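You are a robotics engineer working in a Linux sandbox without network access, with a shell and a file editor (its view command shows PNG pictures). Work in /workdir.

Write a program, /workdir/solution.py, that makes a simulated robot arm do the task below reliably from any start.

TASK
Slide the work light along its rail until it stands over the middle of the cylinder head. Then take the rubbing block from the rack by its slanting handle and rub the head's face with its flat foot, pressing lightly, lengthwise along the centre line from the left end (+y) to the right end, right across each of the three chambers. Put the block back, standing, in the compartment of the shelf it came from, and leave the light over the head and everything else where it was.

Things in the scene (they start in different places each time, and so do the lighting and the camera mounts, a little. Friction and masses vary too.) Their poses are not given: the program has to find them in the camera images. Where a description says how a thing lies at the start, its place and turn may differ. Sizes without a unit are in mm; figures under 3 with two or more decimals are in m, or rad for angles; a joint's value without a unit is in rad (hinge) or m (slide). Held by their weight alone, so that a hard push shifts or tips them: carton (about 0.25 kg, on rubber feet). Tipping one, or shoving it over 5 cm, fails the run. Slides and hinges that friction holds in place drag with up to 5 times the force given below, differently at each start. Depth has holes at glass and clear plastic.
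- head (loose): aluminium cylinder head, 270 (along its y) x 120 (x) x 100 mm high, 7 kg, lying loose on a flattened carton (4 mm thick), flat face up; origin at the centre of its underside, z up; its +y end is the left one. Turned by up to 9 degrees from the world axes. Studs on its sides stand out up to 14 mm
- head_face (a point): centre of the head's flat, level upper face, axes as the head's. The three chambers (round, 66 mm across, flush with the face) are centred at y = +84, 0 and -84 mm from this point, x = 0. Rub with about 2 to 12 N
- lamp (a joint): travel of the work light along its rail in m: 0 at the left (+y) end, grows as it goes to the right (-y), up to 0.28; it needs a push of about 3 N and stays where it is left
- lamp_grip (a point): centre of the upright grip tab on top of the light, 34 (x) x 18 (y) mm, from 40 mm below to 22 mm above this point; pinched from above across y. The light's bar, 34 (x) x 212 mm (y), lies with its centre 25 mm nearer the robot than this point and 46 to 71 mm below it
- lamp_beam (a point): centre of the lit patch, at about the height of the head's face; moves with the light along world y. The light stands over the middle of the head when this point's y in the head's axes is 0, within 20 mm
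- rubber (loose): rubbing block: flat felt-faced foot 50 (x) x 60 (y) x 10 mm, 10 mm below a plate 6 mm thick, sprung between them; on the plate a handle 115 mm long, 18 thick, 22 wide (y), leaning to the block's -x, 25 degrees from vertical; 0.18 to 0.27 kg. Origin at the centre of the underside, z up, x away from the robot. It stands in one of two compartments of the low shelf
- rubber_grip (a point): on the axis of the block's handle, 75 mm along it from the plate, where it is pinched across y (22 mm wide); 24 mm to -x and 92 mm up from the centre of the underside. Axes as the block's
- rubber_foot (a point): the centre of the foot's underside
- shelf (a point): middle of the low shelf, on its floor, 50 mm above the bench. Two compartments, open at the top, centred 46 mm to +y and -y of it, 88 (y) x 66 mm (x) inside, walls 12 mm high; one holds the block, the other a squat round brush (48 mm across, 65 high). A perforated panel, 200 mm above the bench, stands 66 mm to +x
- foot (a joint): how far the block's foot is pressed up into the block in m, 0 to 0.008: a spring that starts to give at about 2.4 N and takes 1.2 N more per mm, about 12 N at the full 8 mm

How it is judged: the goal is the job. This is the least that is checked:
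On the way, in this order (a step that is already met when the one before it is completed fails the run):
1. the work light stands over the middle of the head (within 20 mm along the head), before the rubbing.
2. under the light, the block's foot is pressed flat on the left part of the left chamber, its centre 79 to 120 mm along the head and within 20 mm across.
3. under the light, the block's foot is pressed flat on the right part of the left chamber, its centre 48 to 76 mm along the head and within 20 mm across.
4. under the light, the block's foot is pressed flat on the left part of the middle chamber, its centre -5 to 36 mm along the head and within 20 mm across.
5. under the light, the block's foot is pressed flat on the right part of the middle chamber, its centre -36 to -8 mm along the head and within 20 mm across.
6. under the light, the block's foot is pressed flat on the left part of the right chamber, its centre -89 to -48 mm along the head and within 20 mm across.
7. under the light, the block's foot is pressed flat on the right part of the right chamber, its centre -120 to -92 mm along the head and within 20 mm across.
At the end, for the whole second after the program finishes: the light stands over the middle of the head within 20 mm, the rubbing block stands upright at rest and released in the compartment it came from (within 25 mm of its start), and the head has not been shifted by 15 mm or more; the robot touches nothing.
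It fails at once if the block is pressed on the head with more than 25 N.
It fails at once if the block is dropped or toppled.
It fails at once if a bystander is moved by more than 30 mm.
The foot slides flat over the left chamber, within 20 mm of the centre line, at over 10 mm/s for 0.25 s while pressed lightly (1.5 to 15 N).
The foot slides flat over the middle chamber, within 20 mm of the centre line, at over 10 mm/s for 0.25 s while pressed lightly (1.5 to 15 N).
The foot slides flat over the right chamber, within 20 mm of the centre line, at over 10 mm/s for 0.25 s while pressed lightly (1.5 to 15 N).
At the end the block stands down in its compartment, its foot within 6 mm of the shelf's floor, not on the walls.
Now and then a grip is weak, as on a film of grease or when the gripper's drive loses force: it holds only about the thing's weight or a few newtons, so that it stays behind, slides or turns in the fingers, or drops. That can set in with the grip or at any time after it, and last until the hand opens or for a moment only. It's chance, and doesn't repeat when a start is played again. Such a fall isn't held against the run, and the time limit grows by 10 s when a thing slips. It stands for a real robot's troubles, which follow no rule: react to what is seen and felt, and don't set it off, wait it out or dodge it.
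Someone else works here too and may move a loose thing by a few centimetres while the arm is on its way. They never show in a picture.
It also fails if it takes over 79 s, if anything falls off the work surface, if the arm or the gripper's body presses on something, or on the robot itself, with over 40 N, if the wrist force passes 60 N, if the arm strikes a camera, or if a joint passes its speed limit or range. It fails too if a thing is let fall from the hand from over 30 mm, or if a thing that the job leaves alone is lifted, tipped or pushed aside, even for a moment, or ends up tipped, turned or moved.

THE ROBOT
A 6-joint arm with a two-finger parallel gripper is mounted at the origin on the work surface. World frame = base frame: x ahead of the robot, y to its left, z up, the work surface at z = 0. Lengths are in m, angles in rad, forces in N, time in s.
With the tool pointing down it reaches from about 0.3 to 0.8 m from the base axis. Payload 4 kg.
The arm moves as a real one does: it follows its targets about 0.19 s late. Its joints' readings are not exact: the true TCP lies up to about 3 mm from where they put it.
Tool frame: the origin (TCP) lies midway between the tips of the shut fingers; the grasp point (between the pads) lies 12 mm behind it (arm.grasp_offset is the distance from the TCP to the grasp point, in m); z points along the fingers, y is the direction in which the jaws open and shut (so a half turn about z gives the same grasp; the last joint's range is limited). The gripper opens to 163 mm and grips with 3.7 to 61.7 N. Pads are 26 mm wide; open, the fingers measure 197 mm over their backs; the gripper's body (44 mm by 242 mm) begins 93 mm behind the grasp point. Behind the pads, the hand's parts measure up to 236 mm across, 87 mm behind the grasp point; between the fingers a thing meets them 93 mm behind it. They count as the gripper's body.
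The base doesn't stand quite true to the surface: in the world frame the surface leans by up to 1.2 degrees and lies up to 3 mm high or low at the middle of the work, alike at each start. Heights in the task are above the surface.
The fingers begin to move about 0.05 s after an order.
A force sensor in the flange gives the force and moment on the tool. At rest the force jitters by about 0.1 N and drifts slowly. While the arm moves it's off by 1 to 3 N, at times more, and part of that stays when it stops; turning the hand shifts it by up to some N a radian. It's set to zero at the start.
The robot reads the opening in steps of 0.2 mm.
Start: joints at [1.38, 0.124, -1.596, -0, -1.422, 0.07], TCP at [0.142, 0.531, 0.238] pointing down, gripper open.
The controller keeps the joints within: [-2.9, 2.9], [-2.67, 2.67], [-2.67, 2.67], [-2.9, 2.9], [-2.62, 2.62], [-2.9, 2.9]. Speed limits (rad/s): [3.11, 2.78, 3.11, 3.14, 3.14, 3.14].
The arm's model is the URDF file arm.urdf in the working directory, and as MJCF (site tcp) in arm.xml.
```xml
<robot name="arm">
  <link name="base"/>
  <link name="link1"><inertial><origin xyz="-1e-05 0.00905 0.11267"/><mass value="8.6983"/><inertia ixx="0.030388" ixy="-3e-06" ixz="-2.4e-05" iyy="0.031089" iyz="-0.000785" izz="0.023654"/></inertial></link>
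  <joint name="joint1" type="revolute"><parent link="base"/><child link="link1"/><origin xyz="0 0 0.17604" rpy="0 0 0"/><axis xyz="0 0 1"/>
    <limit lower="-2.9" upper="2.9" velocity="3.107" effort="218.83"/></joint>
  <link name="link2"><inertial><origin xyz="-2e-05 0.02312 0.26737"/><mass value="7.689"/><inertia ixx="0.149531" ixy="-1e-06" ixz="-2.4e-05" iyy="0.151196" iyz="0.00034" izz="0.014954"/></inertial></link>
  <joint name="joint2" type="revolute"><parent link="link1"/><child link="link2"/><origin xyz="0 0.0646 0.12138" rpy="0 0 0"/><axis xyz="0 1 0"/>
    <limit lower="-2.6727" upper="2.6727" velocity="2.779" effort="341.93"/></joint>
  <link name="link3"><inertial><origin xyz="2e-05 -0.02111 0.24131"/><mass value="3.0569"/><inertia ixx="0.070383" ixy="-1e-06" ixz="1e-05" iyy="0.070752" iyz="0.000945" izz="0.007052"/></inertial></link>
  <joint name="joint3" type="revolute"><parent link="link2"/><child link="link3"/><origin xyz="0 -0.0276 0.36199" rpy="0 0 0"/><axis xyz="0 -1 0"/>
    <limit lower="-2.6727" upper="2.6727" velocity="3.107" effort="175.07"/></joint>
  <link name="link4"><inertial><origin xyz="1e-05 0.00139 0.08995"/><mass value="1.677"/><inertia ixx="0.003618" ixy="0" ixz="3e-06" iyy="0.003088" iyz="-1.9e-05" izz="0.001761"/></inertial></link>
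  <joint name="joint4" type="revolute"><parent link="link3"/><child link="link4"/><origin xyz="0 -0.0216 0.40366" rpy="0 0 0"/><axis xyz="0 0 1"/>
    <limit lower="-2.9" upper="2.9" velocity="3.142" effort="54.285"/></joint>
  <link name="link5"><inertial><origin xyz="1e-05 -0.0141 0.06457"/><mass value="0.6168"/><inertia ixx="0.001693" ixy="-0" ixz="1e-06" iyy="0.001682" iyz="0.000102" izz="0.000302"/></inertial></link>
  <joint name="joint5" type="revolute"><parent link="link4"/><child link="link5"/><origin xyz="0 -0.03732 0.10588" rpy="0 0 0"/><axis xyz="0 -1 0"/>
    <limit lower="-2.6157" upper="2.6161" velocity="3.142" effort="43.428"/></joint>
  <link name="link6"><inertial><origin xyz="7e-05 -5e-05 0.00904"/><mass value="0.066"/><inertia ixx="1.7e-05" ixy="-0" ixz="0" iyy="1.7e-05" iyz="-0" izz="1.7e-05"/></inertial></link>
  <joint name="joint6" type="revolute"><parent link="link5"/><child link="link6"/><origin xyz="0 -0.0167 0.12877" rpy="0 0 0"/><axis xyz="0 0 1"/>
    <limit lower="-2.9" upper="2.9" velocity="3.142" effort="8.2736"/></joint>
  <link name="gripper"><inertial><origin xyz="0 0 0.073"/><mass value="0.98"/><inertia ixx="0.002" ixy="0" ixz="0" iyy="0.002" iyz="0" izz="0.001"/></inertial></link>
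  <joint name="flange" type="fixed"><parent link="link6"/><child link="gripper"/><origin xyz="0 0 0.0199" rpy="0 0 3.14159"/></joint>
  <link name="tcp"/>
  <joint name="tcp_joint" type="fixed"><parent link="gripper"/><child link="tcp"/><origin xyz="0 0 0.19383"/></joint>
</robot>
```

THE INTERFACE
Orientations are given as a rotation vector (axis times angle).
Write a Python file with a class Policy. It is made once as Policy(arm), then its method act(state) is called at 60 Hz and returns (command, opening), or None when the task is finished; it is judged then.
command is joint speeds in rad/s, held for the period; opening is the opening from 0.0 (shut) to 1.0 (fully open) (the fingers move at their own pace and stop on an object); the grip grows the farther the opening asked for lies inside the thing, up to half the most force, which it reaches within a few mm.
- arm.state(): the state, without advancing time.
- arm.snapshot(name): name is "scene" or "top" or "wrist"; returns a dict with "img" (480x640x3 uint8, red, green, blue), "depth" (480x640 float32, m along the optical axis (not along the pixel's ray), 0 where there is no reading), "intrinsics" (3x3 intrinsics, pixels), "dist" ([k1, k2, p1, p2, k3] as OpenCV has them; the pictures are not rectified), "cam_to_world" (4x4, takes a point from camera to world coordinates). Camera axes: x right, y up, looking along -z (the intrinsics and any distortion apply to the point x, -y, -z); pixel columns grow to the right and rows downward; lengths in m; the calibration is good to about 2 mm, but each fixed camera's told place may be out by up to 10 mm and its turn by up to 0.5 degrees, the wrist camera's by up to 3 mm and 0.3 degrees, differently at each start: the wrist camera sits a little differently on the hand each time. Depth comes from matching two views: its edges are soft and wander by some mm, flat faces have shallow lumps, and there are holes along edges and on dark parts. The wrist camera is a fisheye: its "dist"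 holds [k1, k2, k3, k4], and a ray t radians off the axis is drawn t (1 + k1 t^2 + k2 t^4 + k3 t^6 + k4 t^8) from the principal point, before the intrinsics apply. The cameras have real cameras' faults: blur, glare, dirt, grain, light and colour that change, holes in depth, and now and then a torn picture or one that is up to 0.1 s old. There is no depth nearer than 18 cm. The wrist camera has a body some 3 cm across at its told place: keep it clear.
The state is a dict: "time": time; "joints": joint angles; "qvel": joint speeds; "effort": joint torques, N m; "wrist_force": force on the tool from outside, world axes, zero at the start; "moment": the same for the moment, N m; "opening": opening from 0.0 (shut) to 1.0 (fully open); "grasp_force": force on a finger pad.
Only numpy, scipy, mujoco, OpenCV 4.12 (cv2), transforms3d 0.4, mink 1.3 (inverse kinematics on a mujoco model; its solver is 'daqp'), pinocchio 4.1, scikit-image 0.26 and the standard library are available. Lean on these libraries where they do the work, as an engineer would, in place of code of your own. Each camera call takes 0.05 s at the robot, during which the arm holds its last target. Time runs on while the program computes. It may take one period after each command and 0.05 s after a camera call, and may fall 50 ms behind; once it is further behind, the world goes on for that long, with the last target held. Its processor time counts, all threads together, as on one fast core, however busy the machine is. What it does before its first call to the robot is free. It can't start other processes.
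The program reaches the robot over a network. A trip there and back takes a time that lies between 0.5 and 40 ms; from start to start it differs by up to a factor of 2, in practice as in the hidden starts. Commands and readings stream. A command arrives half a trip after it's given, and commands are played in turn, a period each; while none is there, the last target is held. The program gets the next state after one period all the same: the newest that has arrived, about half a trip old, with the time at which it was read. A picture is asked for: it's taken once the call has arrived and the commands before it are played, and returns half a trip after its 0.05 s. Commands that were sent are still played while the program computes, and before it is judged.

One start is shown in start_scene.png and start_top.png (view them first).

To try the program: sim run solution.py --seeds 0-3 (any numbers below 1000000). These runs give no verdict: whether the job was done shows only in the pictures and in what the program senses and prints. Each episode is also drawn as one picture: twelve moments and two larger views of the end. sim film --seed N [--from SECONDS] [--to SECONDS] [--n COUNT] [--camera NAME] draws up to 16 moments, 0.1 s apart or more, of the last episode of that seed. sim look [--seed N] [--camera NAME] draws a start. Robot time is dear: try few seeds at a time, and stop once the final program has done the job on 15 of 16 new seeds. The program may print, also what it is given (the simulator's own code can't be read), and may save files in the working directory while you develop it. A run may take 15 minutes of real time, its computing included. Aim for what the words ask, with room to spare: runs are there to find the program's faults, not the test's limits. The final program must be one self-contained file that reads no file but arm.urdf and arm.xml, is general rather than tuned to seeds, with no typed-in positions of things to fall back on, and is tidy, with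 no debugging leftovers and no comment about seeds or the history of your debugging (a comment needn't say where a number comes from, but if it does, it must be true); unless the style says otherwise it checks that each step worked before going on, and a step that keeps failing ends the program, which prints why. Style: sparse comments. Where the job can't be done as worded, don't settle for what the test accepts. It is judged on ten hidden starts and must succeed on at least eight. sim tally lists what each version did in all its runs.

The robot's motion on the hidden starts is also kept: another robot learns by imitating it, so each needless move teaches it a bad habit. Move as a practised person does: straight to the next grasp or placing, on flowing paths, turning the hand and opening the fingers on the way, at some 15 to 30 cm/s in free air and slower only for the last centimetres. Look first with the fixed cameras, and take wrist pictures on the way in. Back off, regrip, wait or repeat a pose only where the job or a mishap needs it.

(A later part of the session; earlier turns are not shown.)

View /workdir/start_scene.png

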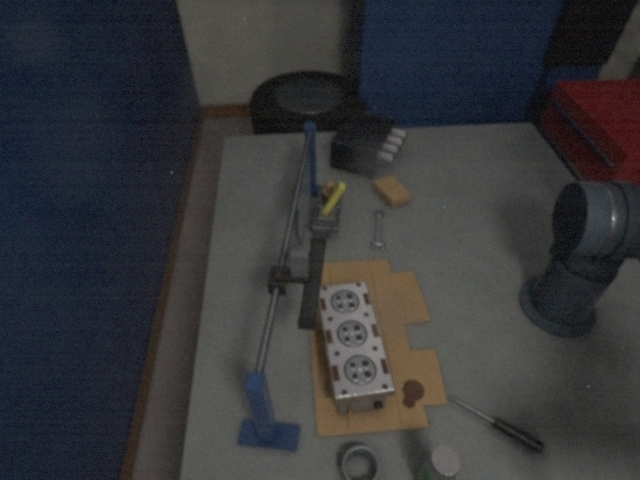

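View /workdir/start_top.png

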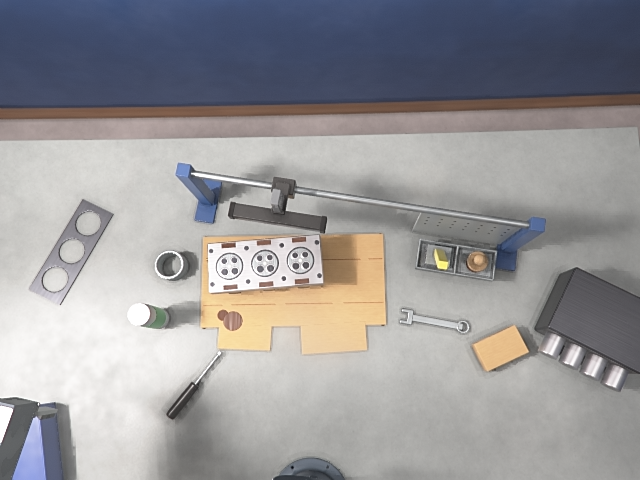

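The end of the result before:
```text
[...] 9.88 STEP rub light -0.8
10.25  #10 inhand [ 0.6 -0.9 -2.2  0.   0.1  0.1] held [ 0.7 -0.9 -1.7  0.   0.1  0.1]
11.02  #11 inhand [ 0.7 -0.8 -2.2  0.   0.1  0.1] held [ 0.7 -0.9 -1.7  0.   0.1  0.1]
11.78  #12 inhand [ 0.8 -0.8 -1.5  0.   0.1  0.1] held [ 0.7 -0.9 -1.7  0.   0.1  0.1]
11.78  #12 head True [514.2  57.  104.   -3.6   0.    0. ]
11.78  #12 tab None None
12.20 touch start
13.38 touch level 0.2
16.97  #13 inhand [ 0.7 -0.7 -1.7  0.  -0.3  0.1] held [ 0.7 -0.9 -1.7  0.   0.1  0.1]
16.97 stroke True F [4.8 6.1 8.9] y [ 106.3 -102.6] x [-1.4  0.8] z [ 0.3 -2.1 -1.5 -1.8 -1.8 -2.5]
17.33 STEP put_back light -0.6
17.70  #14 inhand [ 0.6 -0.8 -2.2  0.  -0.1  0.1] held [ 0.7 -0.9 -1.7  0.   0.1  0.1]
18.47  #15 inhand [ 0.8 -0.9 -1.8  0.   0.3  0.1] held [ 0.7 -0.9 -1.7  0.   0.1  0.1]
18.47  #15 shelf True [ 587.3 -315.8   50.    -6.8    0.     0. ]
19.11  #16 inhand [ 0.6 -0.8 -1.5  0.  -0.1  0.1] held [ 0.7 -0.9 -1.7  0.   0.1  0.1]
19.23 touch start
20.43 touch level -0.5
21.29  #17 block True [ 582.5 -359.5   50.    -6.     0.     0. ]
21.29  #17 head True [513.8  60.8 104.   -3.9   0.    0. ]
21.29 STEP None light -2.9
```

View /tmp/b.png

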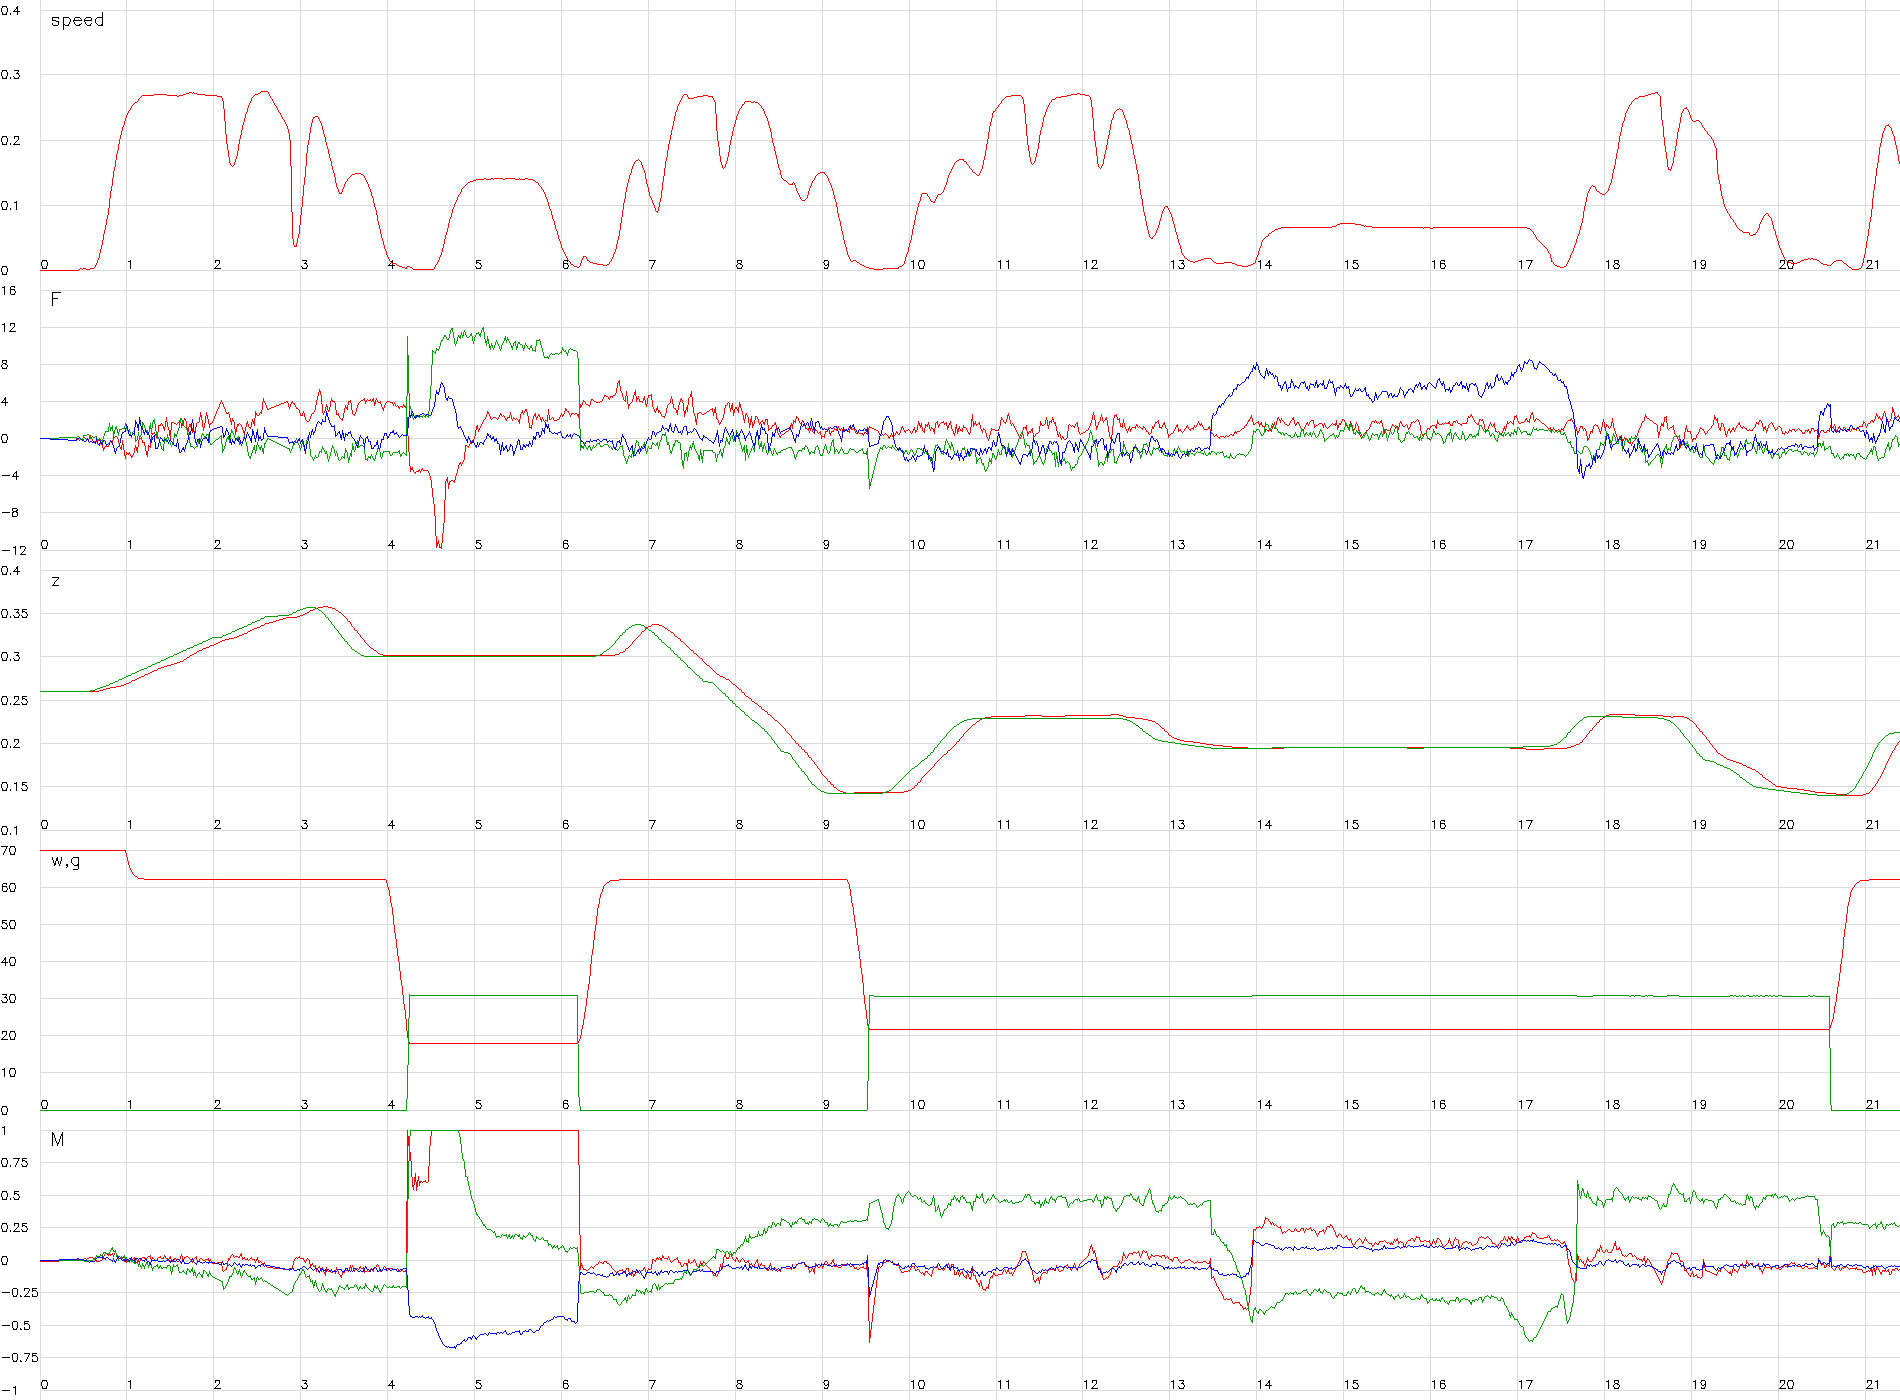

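```bash
cd /workdir; python - <<'E'
s=open('solution.py').read()
def rep(a,b):
    global s
    assert s.count(a)==1,(s.count(a),a)
    s=s.replace(a,b)
def between(a,b,new):
    global s
    i=s.index(a); j=s.index(b,i) if b else len(s); s=s[:i]+new+s[j:]
rep("0.065, 6.0","0.065, 6.5")
between("class Stroke:","class Hand:",'''class Stroke:
    """A straight move with smooth speed ramps. Strokes that overlap in time add up to a flowing path."""

    def __init__(self, change, speed, ramp):
        self.span = max(np.linalg.norm(change[:3]) / speed, np.linalg.norm(change[3:]) / TURN_SPEED, ramp)
        self.velocity, self.ramp, self.time = change / self.span, ramp, 0.0

    @property
    def left(self):
        return self.span + self.ramp - self.time

    def remainder(self):
        def ramped(t):
            u = min(max(t, 0), self.ramp)
            return (u - self.ramp / np.pi * np.sin(np.pi * u / self.ramp)) / 2 + max(t - self.ramp, 0)
        return self.velocity * (self.span - ramped(self.time) + ramped(self.time - self.span))

    def advance(self):
        before = self.remainder()
        self.time += DT
        return before - self.remainder()


''')
rep("s.change * (1 - s.progress())","s.remainder()")
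rep("RAMP = 0.45\n","TURN_SPEED = 0.8\nRAMP = 0.45\n")
rep('''    def halt(self):''','''    def brake(self):
        for stroke in self.strokes:
            stroke.span = min(stroke.span, stroke.time)

    def halt(self):''')
between("    def pinch(self","    def release",'''    def close(self):
        yield from self.wait(lambda: gap(self.pose, self.target) < 0.005, 0.4)
        self.free_force = self.force(10)
        self.opening = 0.0
        yield from self.step()

    def grips(self, width):
        firm = yield from self.wait(lambda: self.state["grasp_force"] > 22, 1.0)
        return firm and abs(self.width - width) < 0.004

''')
rep('''# ---------------------------------------------------------------- motion''','''def find_fallen_block(view, near):
    """Pose of the block somewhere around the point `near`, turned and leaning any way."""
    window = view.pixels_near(near, 0.16)
    patch = window and yellow_patch(view, window, np.inf)
    points = view.points(patch[1]) if patch else []
    if len(points) < 5:
        return None
    fits = [fit_handle(view, patch, offset(*np.median(points, axis=0), yaw, -LEAN), list(range(6)))
            for yaw in (-0.7, 0.7)]
    grip, misfit = min(fits, key=lambda fit: fit[1])
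    return compose(grip, FOOT) if misfit < 0.003 else None


def light_error(tab, head):
    """How far the beam lies along the head from its middle.

    The lit patch does not show in the pictures. It falls somewhere between straight under the bar
    and the head's centre line, so the point halfway is taken for it."""
    beam = compose(tab, offset(x=(relative(tab, head)[X] - BAR_FROM_TAB) / 2))
    return relative(head, beam)[Y]


# ---------------------------------------------------------------- motion''')
rep('''            return self.rub if self.lit() and not self.rubbed else self.put_back
''','''            if self.slipped:
                return self.set_down
            return self.rub if self.lit() and not self.rubbed else self.put_back
''')
rep('''                self.check_grip(view)
            needed''','''                self.glance(view)
            needed''')
between("    def check_grip(self","    def compartment(self",'''    def grip_is_steady(self, view):
        """Compare the handle with where it was in the hand; if two pictures say it moved, follow it."""
        for again in (False, True):
            seen = self.grip_in_hand(self.view() if again else view)
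            if seen is None:
                return True
            seen = seen + self.held_bias
            if gap(seen, self.held) < 0.005 and abs(seen[PITCH] - self.held[PITCH]) < 0.06:
                return True
        self.held = seen
        return False

    def slip(self, why):
        if not self.slipped:
            self.slipped = True
            raise Mishap(why)

    def glance(self, view):
        if not self.grip_is_steady(view):
            self.slip("the block has moved in the fingers")

    def feel_grip(self):
        if self.hand.width < HANDLE_HALF[Y]:
            self.lose_block("the block has slipped out of the fingers")
        if self.hand.state["grasp_force"] < 10:
            self.slip("the grip has gone weak")

    def lose_block(self, why):
        self.hand.brake()
        self.hand.watch = self.held = self.block = None
        raise Mishap(why)

    def lit(self):
        return abs(light_error(self.tab, self.head)) < LIGHT_TOLERANCE

    def check_light(self):
        """Look from above; the top camera overrules what is known only if it twice finds the light off."""
        for _ in range(2):
            view = self.view("top")
            tab, head = find_tab(view, self.tab), find_head(view, self.head)
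            if tab is None or head is None or abs(light_error(tab, head)) < LIGHT_TOLERANCE:
                return
        self.tab, self.head = tab, head

''')
between("    # ---- the light",None,'''    # ---- the light

    def slide_light(self):
        hand = self.hand

        def above_tab():
            return compose(self.tab, offset(x=-0.01, z=0.085))

        hand.opening = READY_OPENING
        if relative(self.tab, hand.goal)[X] > -0.3 and hand.goal[Z] < TAB_TOP:
            yield from hand.go(hand.goal + offset(z=TAB_TOP + 0.02 - hand.goal[Z]))
        yield from hand.go(above_tab(), left=1.1)
        if self.surveyed_tab is not None:
            surveyed = self.head
            self.sight(self.view(), "head")
            self.tab = self.tab + offset(*np.clip((self.head - surveyed)[:2], -0.02, 0.02))
        yield from hand.go(above_tab(), left=0.48, ramp=0.3)
        if not self.confirm(["tab"], ["head"]):
            yield from hand.play()
            raise Mishap("the light's tab is not in sight")
        self.register_top()
        yield from hand.go(above_tab(), left=0.35, ramp=0.18)
        gripped = False
        if (yield from hand.reach(self.tab)):
            yield from hand.close()
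            gripped = yield from hand.grips(TAB_WIDTH)
        if gripped:
            yield from self.push_light()
        yield from hand.release()
        yield from hand.go(compose(hand.goal, offset(x=-0.06, z=0.05)), left=0.33, ramp=0.35)
        if not gripped:
            raise Mishap("no firm grip on the tab")

    def push_light(self):
        hand = self.hand
        axes = matrix(self.tab)[:3, :3]
        travel = -light_error(self.tab, self.head) / np.cos(self.head[YAW] - self.tab[YAW])
        hand.aim(hand.goal + offset(*axes[:, Y] * travel), 0.14)
        sag_added = False
        while hand.strokes:
            force = (hand.force() - hand.free_force) @ axes
            if abs(force[Y]) > 32:
                hand.halt()
                yield from hand.play()
            elif not sag_added and hand.strokes[0].left < RAMP:
                hand.aim(hand.goal - offset(*axes[:, Y] * force[Y] / ARM_STIFFNESS), ramp=0.2)
                sag_added = True
            binding = (force - np.clip(force, -3, 3)) * [1, 0, 1]
            yield from hand.step(offset(*axes @ binding * 0.0004))
        yield from hand.wait(lambda: np.abs(hand.state["qvel"]).max() < 0.015, 0.5)
        slack = np.sign(travel) * (hand.width - TAB_WIDTH) / 2
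        self.tab = self.tab + offset(*axes[:, Y] * (relative(self.tab, hand.pose)[Y] - slack))

    # ---- the block

    def at_handle(self, back=0.0):
        return compose(compose(self.block, GRIP), offset(z=back))

    def foot_at(self, hand_pose):
        return compose(compose(hand_pose, self.held), FOOT)

    def hand_for(self, spot, z=None):
        """Hand pose that has the foot over `spot`, with its lowest edge at the spot's height or at `z`."""
        pose = compose(spot, GRIP)
        foot = self.foot_at(pose)
        pose[:3] += spot[:3] - foot[:3]
        pose[Z] += FOOT_HALF_LENGTH * abs(np.sin(foot[PITCH])) + (0 if z is None else z - spot[Z])
        return pose

    def support_under(self, pose):
        for top, size in ((self.head, HEAD_SIZE), (self.shelf, SHELF_SIZE)):
            if (np.abs(relative(top, pose)[:2]) < np.array(size) / 2).all():
                return top[Z]
        return 0.0

    def take_block(self):
        hand = self.hand
        hand.opening = READY_OPENING
        clear = True
        if gap(hand.goal, self.at_handle()) > 0.05:
            yield from hand.go(self.at_handle(0.085), left=0.8)
            self.confirm(also=["head", "block"])
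            if not self.lit():
                hand.brake()
                raise Mishap("the head has been moved from under the light")
            yield from hand.go(self.at_handle(0.085), left=0.35, ramp=0.25)
            clear = yield from hand.reach(self.at_handle(), left=0.55)
        if not self.confirm(["block"], ["shelf"]):
            self.lose_block("the block is not where it stood")
        if not (clear and (yield from hand.reach(self.at_handle()))):
            yield from hand.go(self.at_handle(0.085), left=0)
            raise Mishap("the fingers ran into something")
        yield from hand.close()
        self.check_light()
        if not (yield from hand.grips(2 * HANDLE_HALF[Y])):
            yield from hand.release()
            raise Mishap("no firm grip on the handle")
        self.note_grip()
        yield from self.lift_block()

    def note_grip(self):
        view, pose = self.view(), self.hand.pose
        self.block[YAW] = pose[YAW]
        seen = find_block(view, self.block, (X, Y))
        self.block = self.block if seen is None else seen
        self.held = relative(pose, self.at_handle())
        seen = self.grip_in_hand(view)
        self.held_bias = offset() if seen is None else offset(*np.clip((self.held - seen)[:3], -0.004, 0.004))
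        self.slipped = False
        self.hand.watch = self.feel_grip

    def lift_block(self):
        hand, start = self.hand, offset(*self.block[:4])
        yield from hand.go(self.hand_for(start + offset(z=0.03)), 0.12, left=0.1, ramp=0.3)
        self.glance(self.view())
        if self.support_under(start) == self.shelf[Z]:
            yield from hand.go(self.hand_for(compose(start, offset(x=-0.06)), CARRY_Z))
        elif start[Z] < SHELF_Z:
            yield from hand.go(self.hand_for(start, CARRY_Z), left=0.2)

    def carry(self, spot, left):
        """Carry the block to above `spot`, glancing at it on the way."""
        hand = self.hand
        hand.aim(self.hand_for(spot, CARRY_Z))
        if max(s.left for s in hand.strokes) > left + 1.0:
            yield from hand.play(left + 0.7)
            self.glance(self.view())
            hand.aim(self.hand_for(spot, CARRY_Z), ramp=0.2)
        yield from hand.play(left)

    def touch_down(self, spot, press):
        """Lower the foot until it presses with `press`. Returns how far above the spot, or None if it never does."""
        hand, goal = self.hand, self.hand_for(spot)
        yield from hand.go(goal + offset(z=0.005), 0.12, left=0.1, ramp=0.3)
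        hand.free_force = hand.force(12)
        while (pressing := hand.pressing()) < press:
            if hand.target[Z] < goal[Z] - 0.013:
                return None
            yield from hand.step(offset(z=FORCE_GAIN * (pressing - RUB_FORCE)))
        return hand.pose[Z] - goal[Z]

    def let_go(self):
        foot = self.foot_at(self.hand.pose)
        self.block = offset(foot[X], foot[Y], self.support_under(foot), foot[YAW])
        self.held = None
        yield from self.hand.release()

    def rub(self):
        hand = self.hand

        def start():
            return compose(self.head, offset(y=RUB_FROM))

        yield from self.carry(start(), left=0.55)
        if not self.confirm(["head"]):
            yield from hand.play()
            raise Mishap("the head is not in sight")
        if not self.lit():
            hand.brake()
            raise Mishap("the head has been moved from under the light")
        yield from hand.go(self.hand_for(start(), CARRY_Z), left=0.3, ramp=0.2)
        if (yield from self.touch_down(start(), 4.5)) is None:
            self.slip("the handle gives way under the press")
        yield from self.stroke()
        view, rubbed_head = self.view(), self.head
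        steady = self.grip_is_steady(view)
        self.sight(view, "head")
        self.rubbed = gap(self.head, rubbed_head) < 0.012 and abs(self.held[PITCH]) < 0.06
        if not steady:
            self.slip("the block has moved in the fingers")
        yield from hand.go(self.hand_for(offset(*self.foot_at(hand.goal)[:4]), CARRY_Z), 0.12, left=0.3, ramp=0.3)
        if not self.rubbed:
            raise Mishap("the foot may have missed the centre line")

    def stroke(self):
        """Slide the foot along the centre line, holding the pressing force."""
        hand = self.hand
        level, unpressed = hand.pose[Z], 0.0
        hand.aim(hand.goal + offset(*matrix(self.head)[:3, Y] * (RUB_TO - RUB_FROM)), RUB_SPEED, 0.3)
        end, overtime = hand.goal, 0.0
        while np.linalg.norm(hand.pose[:2] - end[:2]) > 0.004 and overtime < 0.5:
            pressing = hand.pressing()
            unpressed = unpressed + DT if pressing < 2.5 else 0.0
            overtime += 0.0 if hand.strokes else DT
            if unpressed > 0.25 or hand.pose[Z] < level - 0.008:
                self.slip("the handle gives way under the press")
            if np.linalg.norm(hand.force() - hand.free_force) > 18:
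                hand.halt()
                self.slip("the foot has caught on something")
            yield from hand.step(offset(z=FORCE_GAIN * (pressing - RUB_FORCE)))

    def put_back(self):
        hand = self.hand
        if np.linalg.norm((self.foot_at(hand.goal) - self.compartment())[:2]) > 0.08:
            yield from self.carry(compose(self.compartment(), offset(x=-0.06)), left=0.5)
            self.confirm(also=["shelf"])
        if gap(self.foot_at(hand.goal), self.compartment()) > 0.035:
            yield from hand.go(self.hand_for(self.compartment() + offset(z=0.03)), 0.2, left=0.25, ramp=0.4)
        self.glance(self.view())
        above = min(self.foot_at(hand.goal)[Z], SHELF_Z + 0.03)
        yield from hand.go(self.hand_for(self.compartment(), above), 0.1, left=0.2, ramp=0.12)
        level = yield from self.touch_down(self.compartment(), 2.5)
        if level is not None and level > 0.006:
            yield from hand.go(hand.goal + offset(z=0.025), 0.12, left=0)
            self.confirm(also=["shelf"])
            raise Mishap("the foot came down on a wall")
        yield from self.let_go()
        if self.rubbed or not self.lit():
            yield from hand.go(compose(hand.goal, offset(z=0.08)), left=0, ramp=0.35)
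            if not self.confirm(["block"]):
                self.lose_block("the block is not standing where it was put")
            self.check_light()

    # ---- mishaps

    def set_down(self):
        """Stand a slipping block on the nearest safe place, to take a new grip there."""
        hand = self.hand
        hand.brake()
        self.glance(self.view())
        foot = self.foot_at(hand.goal)
        spot = compose(self.head, offset(y=np.clip(relative(self.head, foot)[Y], RUB_TO, RUB_FROM)))
        if gap(foot, self.compartment()) < gap(foot, spot):
            yield from self.put_back()
            return
        if gap(foot, spot) > 0.025 or foot[Z] > FACE_Z + 0.003:
            if self.support_under(foot) != self.head[Z]:
                yield from self.carry(spot, left=0.3)
                self.glance(self.view())
            yield from self.touch_down(spot, 2.5)
        yield from hand.play()
        yield from self.let_go()

    def recover_block(self):
        hand = self.hand
        below = hand.pose[:3] * [1, 1, 0] + [0, 0, SHELF_Z]
        hand.opening = READY_OPENING
        clear = compose(hand.goal, offset(z=max(0.25 - hand.goal[Z], 0)))
        yield from hand.go(clear, left=0)
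        yield from hand.wait(lambda: gap(hand.pose, hand.target) < 0.002, 0.5)
        for camera in ("wrist", "wrist", "top"):
            block = find_fallen_block(self.view(camera), below)
            if block is not None:
                break
        else:
            raise Mishap("the block is not in sight")
        if np.abs(block[[PITCH, ROLL]]).max() > 0.4 or abs(block[YAW]) > 1.1:
            raise Failure("the block has toppled or swung round, and its handle is out of reach")
        support = self.support_under(block)
        if np.abs(block[[PITCH, ROLL]]).max() < 0.1 and abs(block[Z] - support) < 0.009:
            block = offset(block[X], block[Y], support, block[YAW])
        self.block = block
''')
rep("FOOT_HALF = (0.025, 0.030)","FOOT_HALF_LENGTH = 0.025")
open('solution.py','w').write(s)
s=open('dev/head.py').read()
rep("s.light_error()","light_error(s.tab,s.head)")
rep("r=yield from super().stroke(); s.phase='rub'","s.say('stroke start'); r=yield from super().stroke(); s.phase='rub'")
rep("    def touch_down(",'''    def check_light(s):
        super().check_light(); sh=s.arm.shots[-1]; s.late.append((s.t(),sh,s.tab,s.head))
    late=[]
    def recover_block(s):
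        yield from super().recover_block(); s.say('recovered',f(s.block))
    def touch_down(''')
rep("            os.makedirs(",'''            for t,sh,tab,head in s.late:
                v=View(sh,s.corrections['top']); a,b=find_tab(v,tab),find_head(v,head)
                s.say('top check at %.1f'%t,'tab?' if a is None else 'head?' if b is None else 'light %.1f rel yaw %.1f'%(light_error(a,b)*1000,np.degrees(b[3]-a[3])))
            if s.block is not None: s.say('block in compartment',f(relative(s.compartment(),s.block)))
            os.makedirs(''')
open('dev/head.py','w').write(s)
E
dev/mk; sim run t.py --seeds 9-12
```

```text
seed 9: ran (23.11 s, 0.12 s of it while the program computed)
  peaks (forces smoothed over 0.04 s; joint_speed as a share of its limit): {'wrist_N': 18.02, 'joint_speed': 0.27}
  printed:
    Done.
    /workdir/data/r219241661
    0.00 survey [673.5  95.2 300.  -10.9] [545.  -35.2 104.   -7.5] [ 567.8 -360.6   50.   -10.9] [ 557.3 -406.5   50.   -10.9] [ 0.   0.   0.8 -0.  -0.  -0.7]
    0.00 STEP slide_light light 149.7
    6.70 STEP take_block light -0.9
    10.75 STEP rub light -0.2
    14.03 touch level -1.6
    14.03 stroke start
    17.62 stroke None F [4.5 6.8 9.6] y [ 106.2 -102.5] x [-0.9  1.1] z [-1.5 -4.2 -3.4 -3.4 -5.2 -2.1]
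    17.98 STEP put_back light -1.1
    20.80 touch level -0.4
    21.67 STEP None light -1.1
    21.67 top check at 9.3 light -3.3 rel yaw 3.3
    21.67 top check at 21.7 light -2.6 rel yaw 3.0
    21.67 block in compartment [ 0.5  0.4 -0.   0.8  0.   0. ]
    pictures 16
seed 10: ran (23.12 s, 0.2 s of it while the program computed)
  peaks (forces smoothed over 0.04 s; joint_speed as a share of its limit): {'wrist_N': 22.26, 'joint_speed': 0.31}
  printed:
    Done.
    /workdir/data/r219241660
    0.00 survey [622.3 126.2 300.    1.1] [532.4  45.  104.   -7.3] [ 613.1 -295.8   50.     1.1] [ 610.8 -340.    50.     1.1] [ 0.   0.   0.5  0.   0.2 -0.7]
    0.00 STEP slide_light light 83.5
    6.09 STEP take_block light -1.7
    10.29 STEP rub light -2.1
    13.71 touch level -1.3
    13.71 stroke start
    17.31 stroke None F [4.8 6.7 8.1] y [ 106.3 -103. ] x [-0.6  0.8] z [-1.2 -3.9 -3.6 -3.6 -3.2 -3.2]
    17.69 STEP put_back light -3.4
    20.72 touch level -0.4
    21.60 STEP None light -3.4
    21.60 top check at 8.8 light 2.1 rel yaw -8.5
    21.60 top check at 21.6 light 1.0 rel yaw -8.3
    21.60 block in compartment [ 0.1 -0.5  0.  -0.2  0.   0. ]
    pictures 17
seed 11: ran (23.39 s, 0.34 s of it while the program computed)
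  peaks (forces smoothed over 0.04 s; joint_speed as a share of its limit): {'wrist_N': 18.89, 'joint_speed': 0.31}
  printed:
    Done.
    /workdir/data/r219241663
    0.00 survey [629.6 113.7 300.   -4.5] [444.7 106.6 104.   -6.4] [ 580.  -343.6   50.    -4.5] [ 578.1 -296.5   50.    -4.5] [ 0.   0.   2.   0.  -0.1 -0.9]
    0.00 STEP slide_light light 24.2
    6.42 STEP take_block light -1.6
    10.64 STEP rub light 0.1
    13.94 touch level 0.4
    13.94 stroke start
    17.52 stroke None F [5.1 6.5 9. ] y [ 106.4 -102.6] x [0.  0.8] z [ 0.5 -1.2 -0.7 -1.1 -1.2 -1.3]
    17.89 STEP put_back light -1.5
    21.02 touch level -0.7
    21.88 STEP None light -1.5
    21.88 top check at 9.2 head?
    21.88 top check at 21.9 light -6.9 rel yaw -2.1
    21.88 block in compartment [-0.1 -0.3 -0.   0.9  0.   0. ]
    pictures 24
seed 12: ran (22.28 s, 0.21 s of it while the program computed)
  peaks (forces smoothed over 0.04 s; joint_speed as a share of its limit): {'wrist_N': 22.2, 'joint_speed': 0.3}
  printed:
    Done.
    /workdir/data/r219241667
    0.00 survey [653.4  73.8 300.  -10.7] [428.1  46.8 104.   -5.4] [ 559.6 -342.4   50.   -10.7] [ 567.7 -293.8   50.   -10.7] [ 0.   0.   0.4 -0.   0.2 -0.8]
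    0.00 STEP slide_light light 59.3
    6.02 STEP take_block light -2.2
    9.94 STEP rub light -4.5
    13.12 touch level -0.8
    13.12 stroke start
    16.73 stroke None F [4.8 6.7 9.9] y [ 106.3 -103.5] x [-2.3  1.5] z [-0.7 -2.5 -2.4 -2.5 -2.7 -3.2]
    17.09 STEP put_back light -5.2
    19.90 touch level -0.6
    20.77 STEP None light -5.2
    20.77 top check at 8.5 light -2.3 rel yaw 4.6
    20.77 top check at 20.8 light -5.3 rel yaw 5.0
    20.77 block in compartment [ 1.   0.6 -0.   0.5  0.   0. ]
    pictures 16
seed 9 drawn, picture: /workdir/pics/film_24_9.png
seed 10 drawn, picture: /workdir/pics/film_24_10.png
seed 11 drawn, picture: /workdir/pics/film_24_11.png
seed 12 drawn, picture: /workdir/pics/film_24_12.png
4 run
```

```bash
cd /workdir; python dev/plot.py r219241660; cat data/r219241663/ev; cat data/r219241667/ev | grep -v inhand
```

View /tmp/b.png

View /workdir/pics/film_24_11.png

```text
0.00 survey [629.6 113.7 300.   -4.5] [444.7 106.6 104.   -6.4] [ 580.  -343.6   50.    -4.5] [ 578.1 -296.5   50.    -4.5] [ 0.   0.   2.   0.  -0.1 -0.9]
0.00 STEP slide_light light 24.2
2.58  #8 head False [457.2 105.3 104.   -9.    0.    0. ]
3.26  #9 tab True [644.8 112.1 300.   -4.5   0.    0. ]
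3.26  #9 head True [458.9 104.7 104.   -8.7   0.    0. ]
6.42 STEP take_block light -1.6
7.58  #10 head True [459.9 102.6 104.   -9.1   0.    0. ]
7.58  #10 block True [ 588.1 -296.7   50.    -2.7    0.    -0. ]
8.47  #11 block True [ 589.7 -298.5   50.    -5.2    0.     0. ]
8.47  #11 shelf False [ 588.6 -348.5   50.    -4.5    0.     0. ]
8.47  #12 shelf True [ 588.9 -348.5   50.    -4.5    0.     0. ]
9.52  #14 inhand [-1.8 -1.8 -7.6 -0.   0.2 -0. ] held [ 1.3 -1.1 -1.8 -0.   0.1 -0. ]
10.10  #15 inhand [-1.5 -1.8 -7.  -0.   0.4 -0. ] held [ 1.3 -1.1 -1.8 -0.   0.1 -0. ]
10.64 STEP rub light 0.1
11.72  #16 inhand [-1.6 -1.7 -7.1 -0.   0.2 -0. ] held [ 1.3 -1.1 -1.8 -0.   0.1 -0. ]
12.49  #17 inhand [-1.3 -1.8 -7.2 -0.   0.7 -0. ] held [ 1.3 -1.1 -1.8 -0.   0.1 -0. ]
12.49  #17 head True [458.6 106.2 104.   -8.3   0.    0. ]
12.81 touch start
13.94 touch level 0.4
13.94 stroke start
17.52 stroke None F [5.1 6.5 9. ] y [ 106.4 -102.6] x [0.  0.8] z [ 0.5 -1.2 -0.7 -1.1 -1.2 -1.3]
17.52  #18 inhand [-1.5 -1.8 -6.7 -0.   0.2 -0. ] held [ 1.3 -1.1 -1.8 -0.   0.1 -0. ]
17.52  #18 head True [458.5 104.2 104.   -8.7   0.    0. ]
17.89 STEP put_back light -1.5
18.31  #19 inhand [-1.5 -1.8 -6.8 -0.   0.3 -0. ] held [ 1.3 -1.1 -1.8 -0.   0.1 -0. ]
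19.08  #20 inhand [-1.4 -1.8 -7.4 -0.   0.4 -0. ] held [ 1.3 -1.1 -1.8 -0.   0.1 -0. ]
19.08  #20 shelf True [ 587.4 -349.8   50.    -4.5    0.     0. ]
19.72  #21 inhand [-1.8 -1.9 -7.9 -0.   0.2 -0. ] held [ 1.3 -1.1 -1.8 -0.   0.1 -0. ]
19.83 touch start
21.02 touch level -0.7
21.88  #22 block True [ 591.  -303.9   50.    -3.2    0.     0. ]
21.88 STEP None light -1.5
21.88 top check at 9.2 head?
21.88 top check at 21.9 light -6.9 rel yaw -2.1
21.88 block in compartment [-0.1 -0.3 -0.   0.9  0.   0. ]
0.00 survey [653.4  73.8 300.  -10.7] [428.1  46.8 104.   -5.4] [ 559.6 -342.4   50.   -10.7] [ 567.7 -293.8   50.   -10.7] [ 0.   0.   0.4 -0.   0.2 -0.8]
0.00 STEP slide_light light 59.3
2.11  #2 head False [425.8  40.1 104.   -7.    0.    0. ]
2.80  #3 tab True [655.7  64.6 300.  -10.7   0.    0. ]
2.80  #3 head True [426.8  41.4 104.   -7.    0.    0. ]
6.02 STEP take_block light -2.2
6.93  #4 head True [430.4  43.2 104.   -6.7   0.    0. ]
6.93  #4 block True [ 565.1 -305.6   50.   -10.9    0.    -0. ]
7.83  #5 block True [ 567.1 -303.8   50.    -9.6   -0.    -0. ]
7.83  #5 shelf True [ 559.5 -354.1   50.   -10.7    0.     0. ]
9.94 STEP rub light -4.5
11.57  #10 head True [427.4  42.1 104.   -7.1   0.    0. ]
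11.89 touch start
13.12 touch level -0.8
13.12 stroke start
16.73 stroke None F [4.8 6.7 9.9] y [ 106.3 -103.5] x [-2.3  1.5] z [-0.7 -2.5 -2.4 -2.5 -2.7 -3.2]
16.73  #11 head True [429.5  44.2 104.   -7.    0.    0. ]
17.09 STEP put_back light -5.2
17.98  #12 shelf True [ 559.2 -356.3   50.   -10.7    0.     0. ]
18.72 touch start
19.90 touch level -0.6
20.77  #14 block True [ 569.2 -309.4   50.   -10.     0.     0. ]
20.77 STEP None light -5.2
20.77 top check at 8.5 light -2.3 rel yaw 4.6
20.77 top check at 20.8 light -5.3 rel yaw 5.0
20.77 block in compartment [ 1.   0.6 -0.   0.5  0.   0. ]
```

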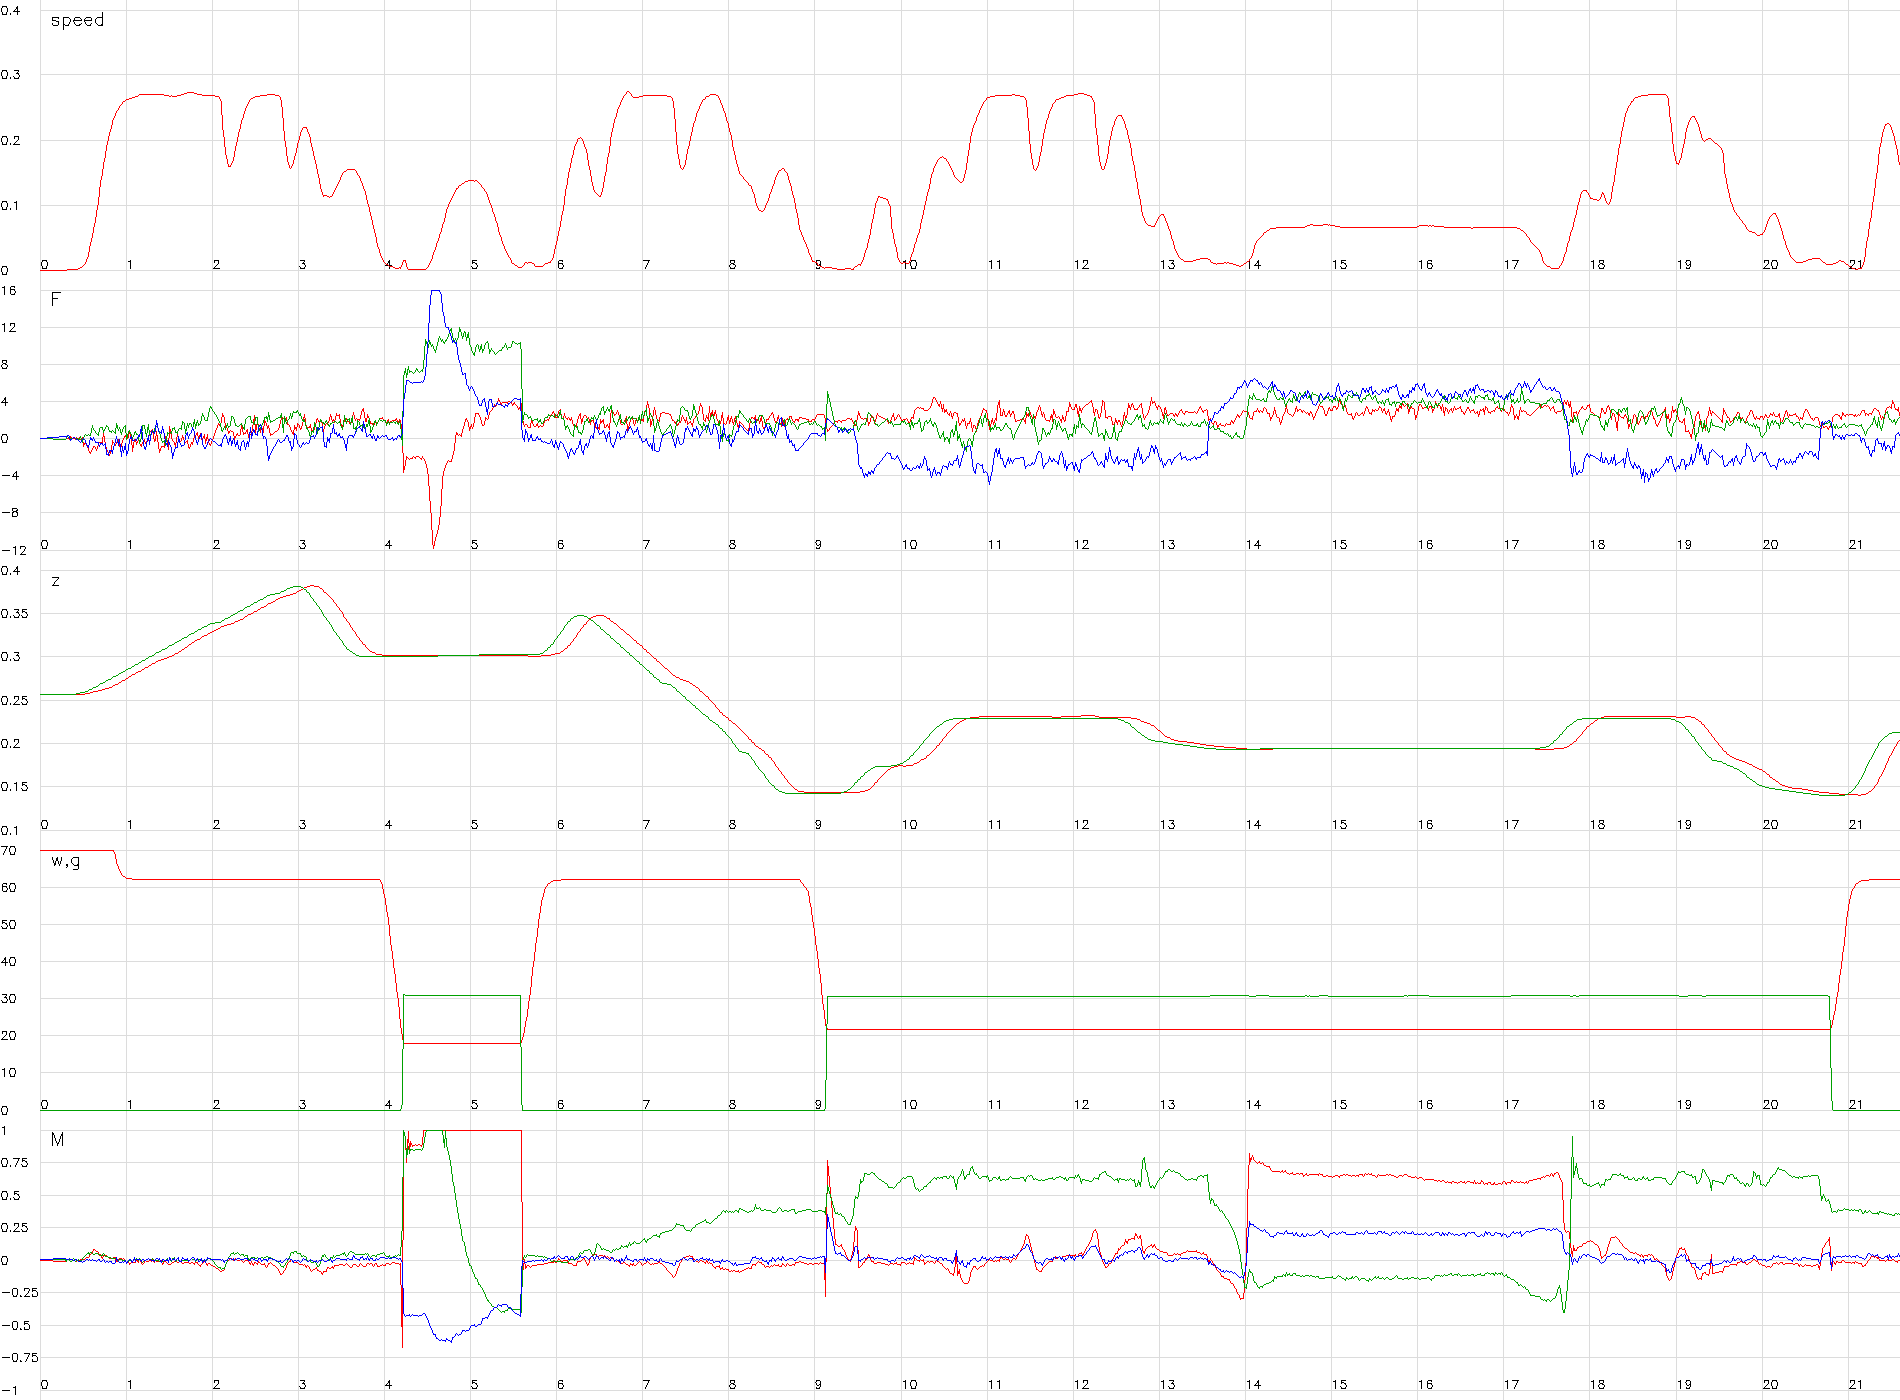

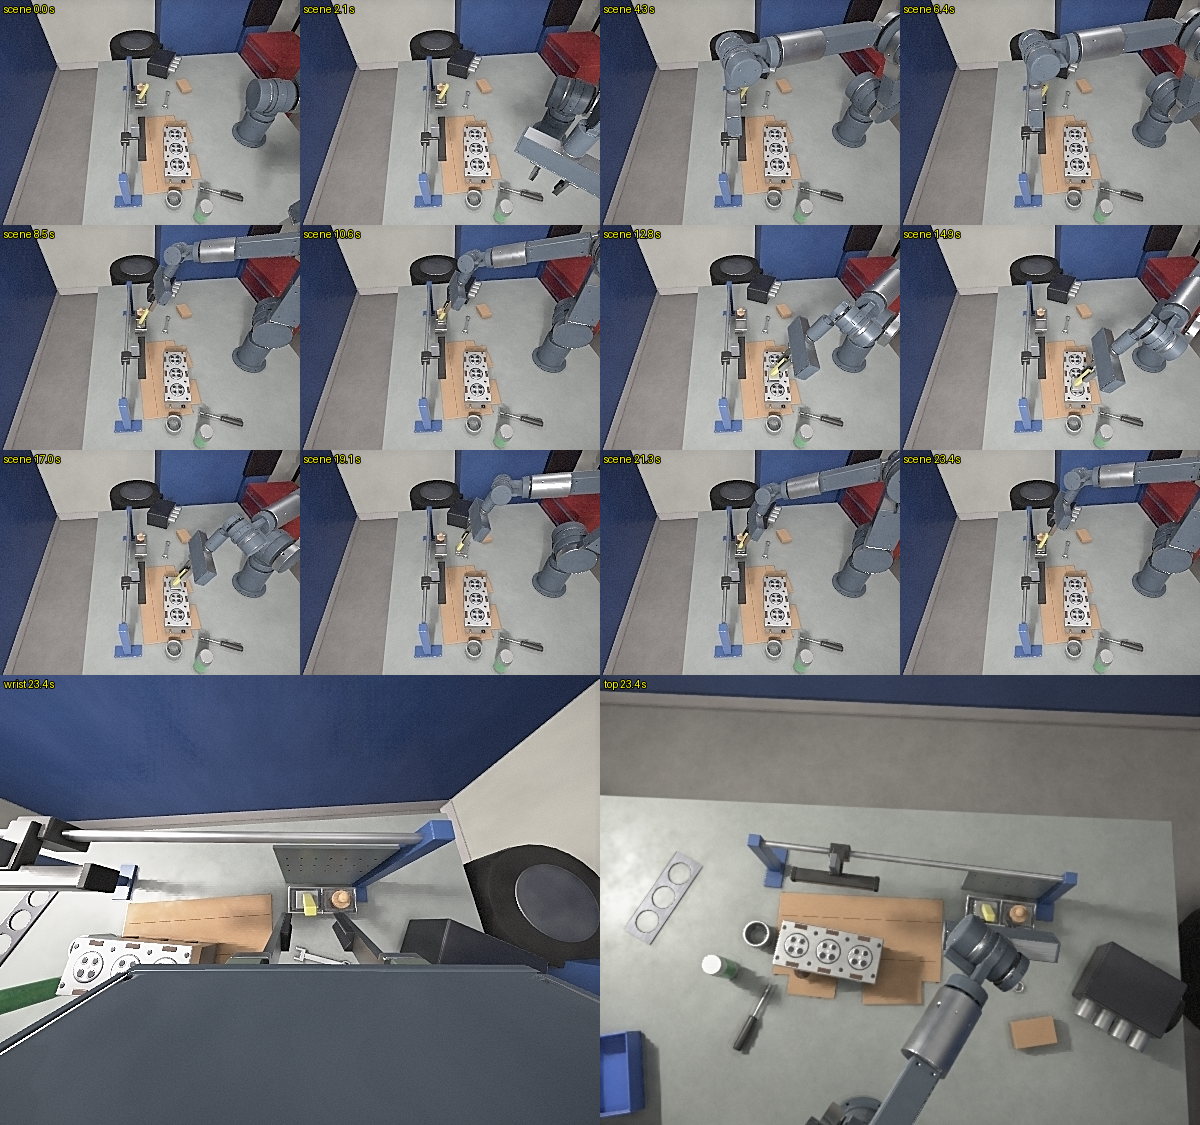

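```bash
cd /workdir; cat > dev/v.py <<'E'
import sys,pickle;sys.path.insert(0,'.')
from solution import *
about=np.array([.5,0]);out=[]
for k in (0,2,4,6):
    s=pickle.load(open(f'data/r219241663/{k:03d}.pkl','rb'))
    pl=fit_bench(View(s,np.eye(4)),about); v=View(s,np.linalg.inv(plane_frame(pl,about)))
    pts=v.cloud(step=2); pts=pts[pts[:,0]>.3]; rail=find_rail(pts)
    print(find_tab(v,offset(.63,.114,.3,rail[3])),find_head(v,offset(.5,0),.3),find_shelf(v,rail,.45))
    xy,h=v.heights(offset(.445,.1,.099),(.12,.22),.001)
    c=cv2.applyColorMap(np.clip((np.nan_to_num(h)-.06)/.06*255,0,255).astype(np.uint8),cv2.COLORMAP_TURBO);c[np.isnan(h)]=255;out.append(c)
cv2.imwrite('/tmp/a.png',np.hstack(out))
E
python dev/v.py
```

View /tmp/a.png

```text
[ 0.62730937  0.11361762  0.3        -0.07930951  0.          0.        ] [ 0.44456393  0.10894023  0.104      -0.11509466  0.          0.        ] [ 0.57925874 -0.34316432  0.05       -0.07597761  0.          0.        ]
[ 0.62808017  0.11246859  0.3        -0.0757852   0.          0.        ] None [ 0.5787454  -0.34267319  0.05       -0.07307367  0.          0.        ]
[ 0.62797189  0.11265111  0.3        -0.07791508  0.          0.        ] [ 0.44505342  0.11002936  0.104      -0.14491523  0.          0.        ] [ 0.57920755 -0.34316228  0.05       -0.08366427  0.          0.        ]
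[ 0.62961333  0.11365861  0.3        -0.0784768   0.          0.        ] [ 0.44468255  0.10656179  0.104      -0.11149361  0.          0.        ] [ 0.5800248  -0.34364844  0.05       -0.08245258  0.          0.        ]
```

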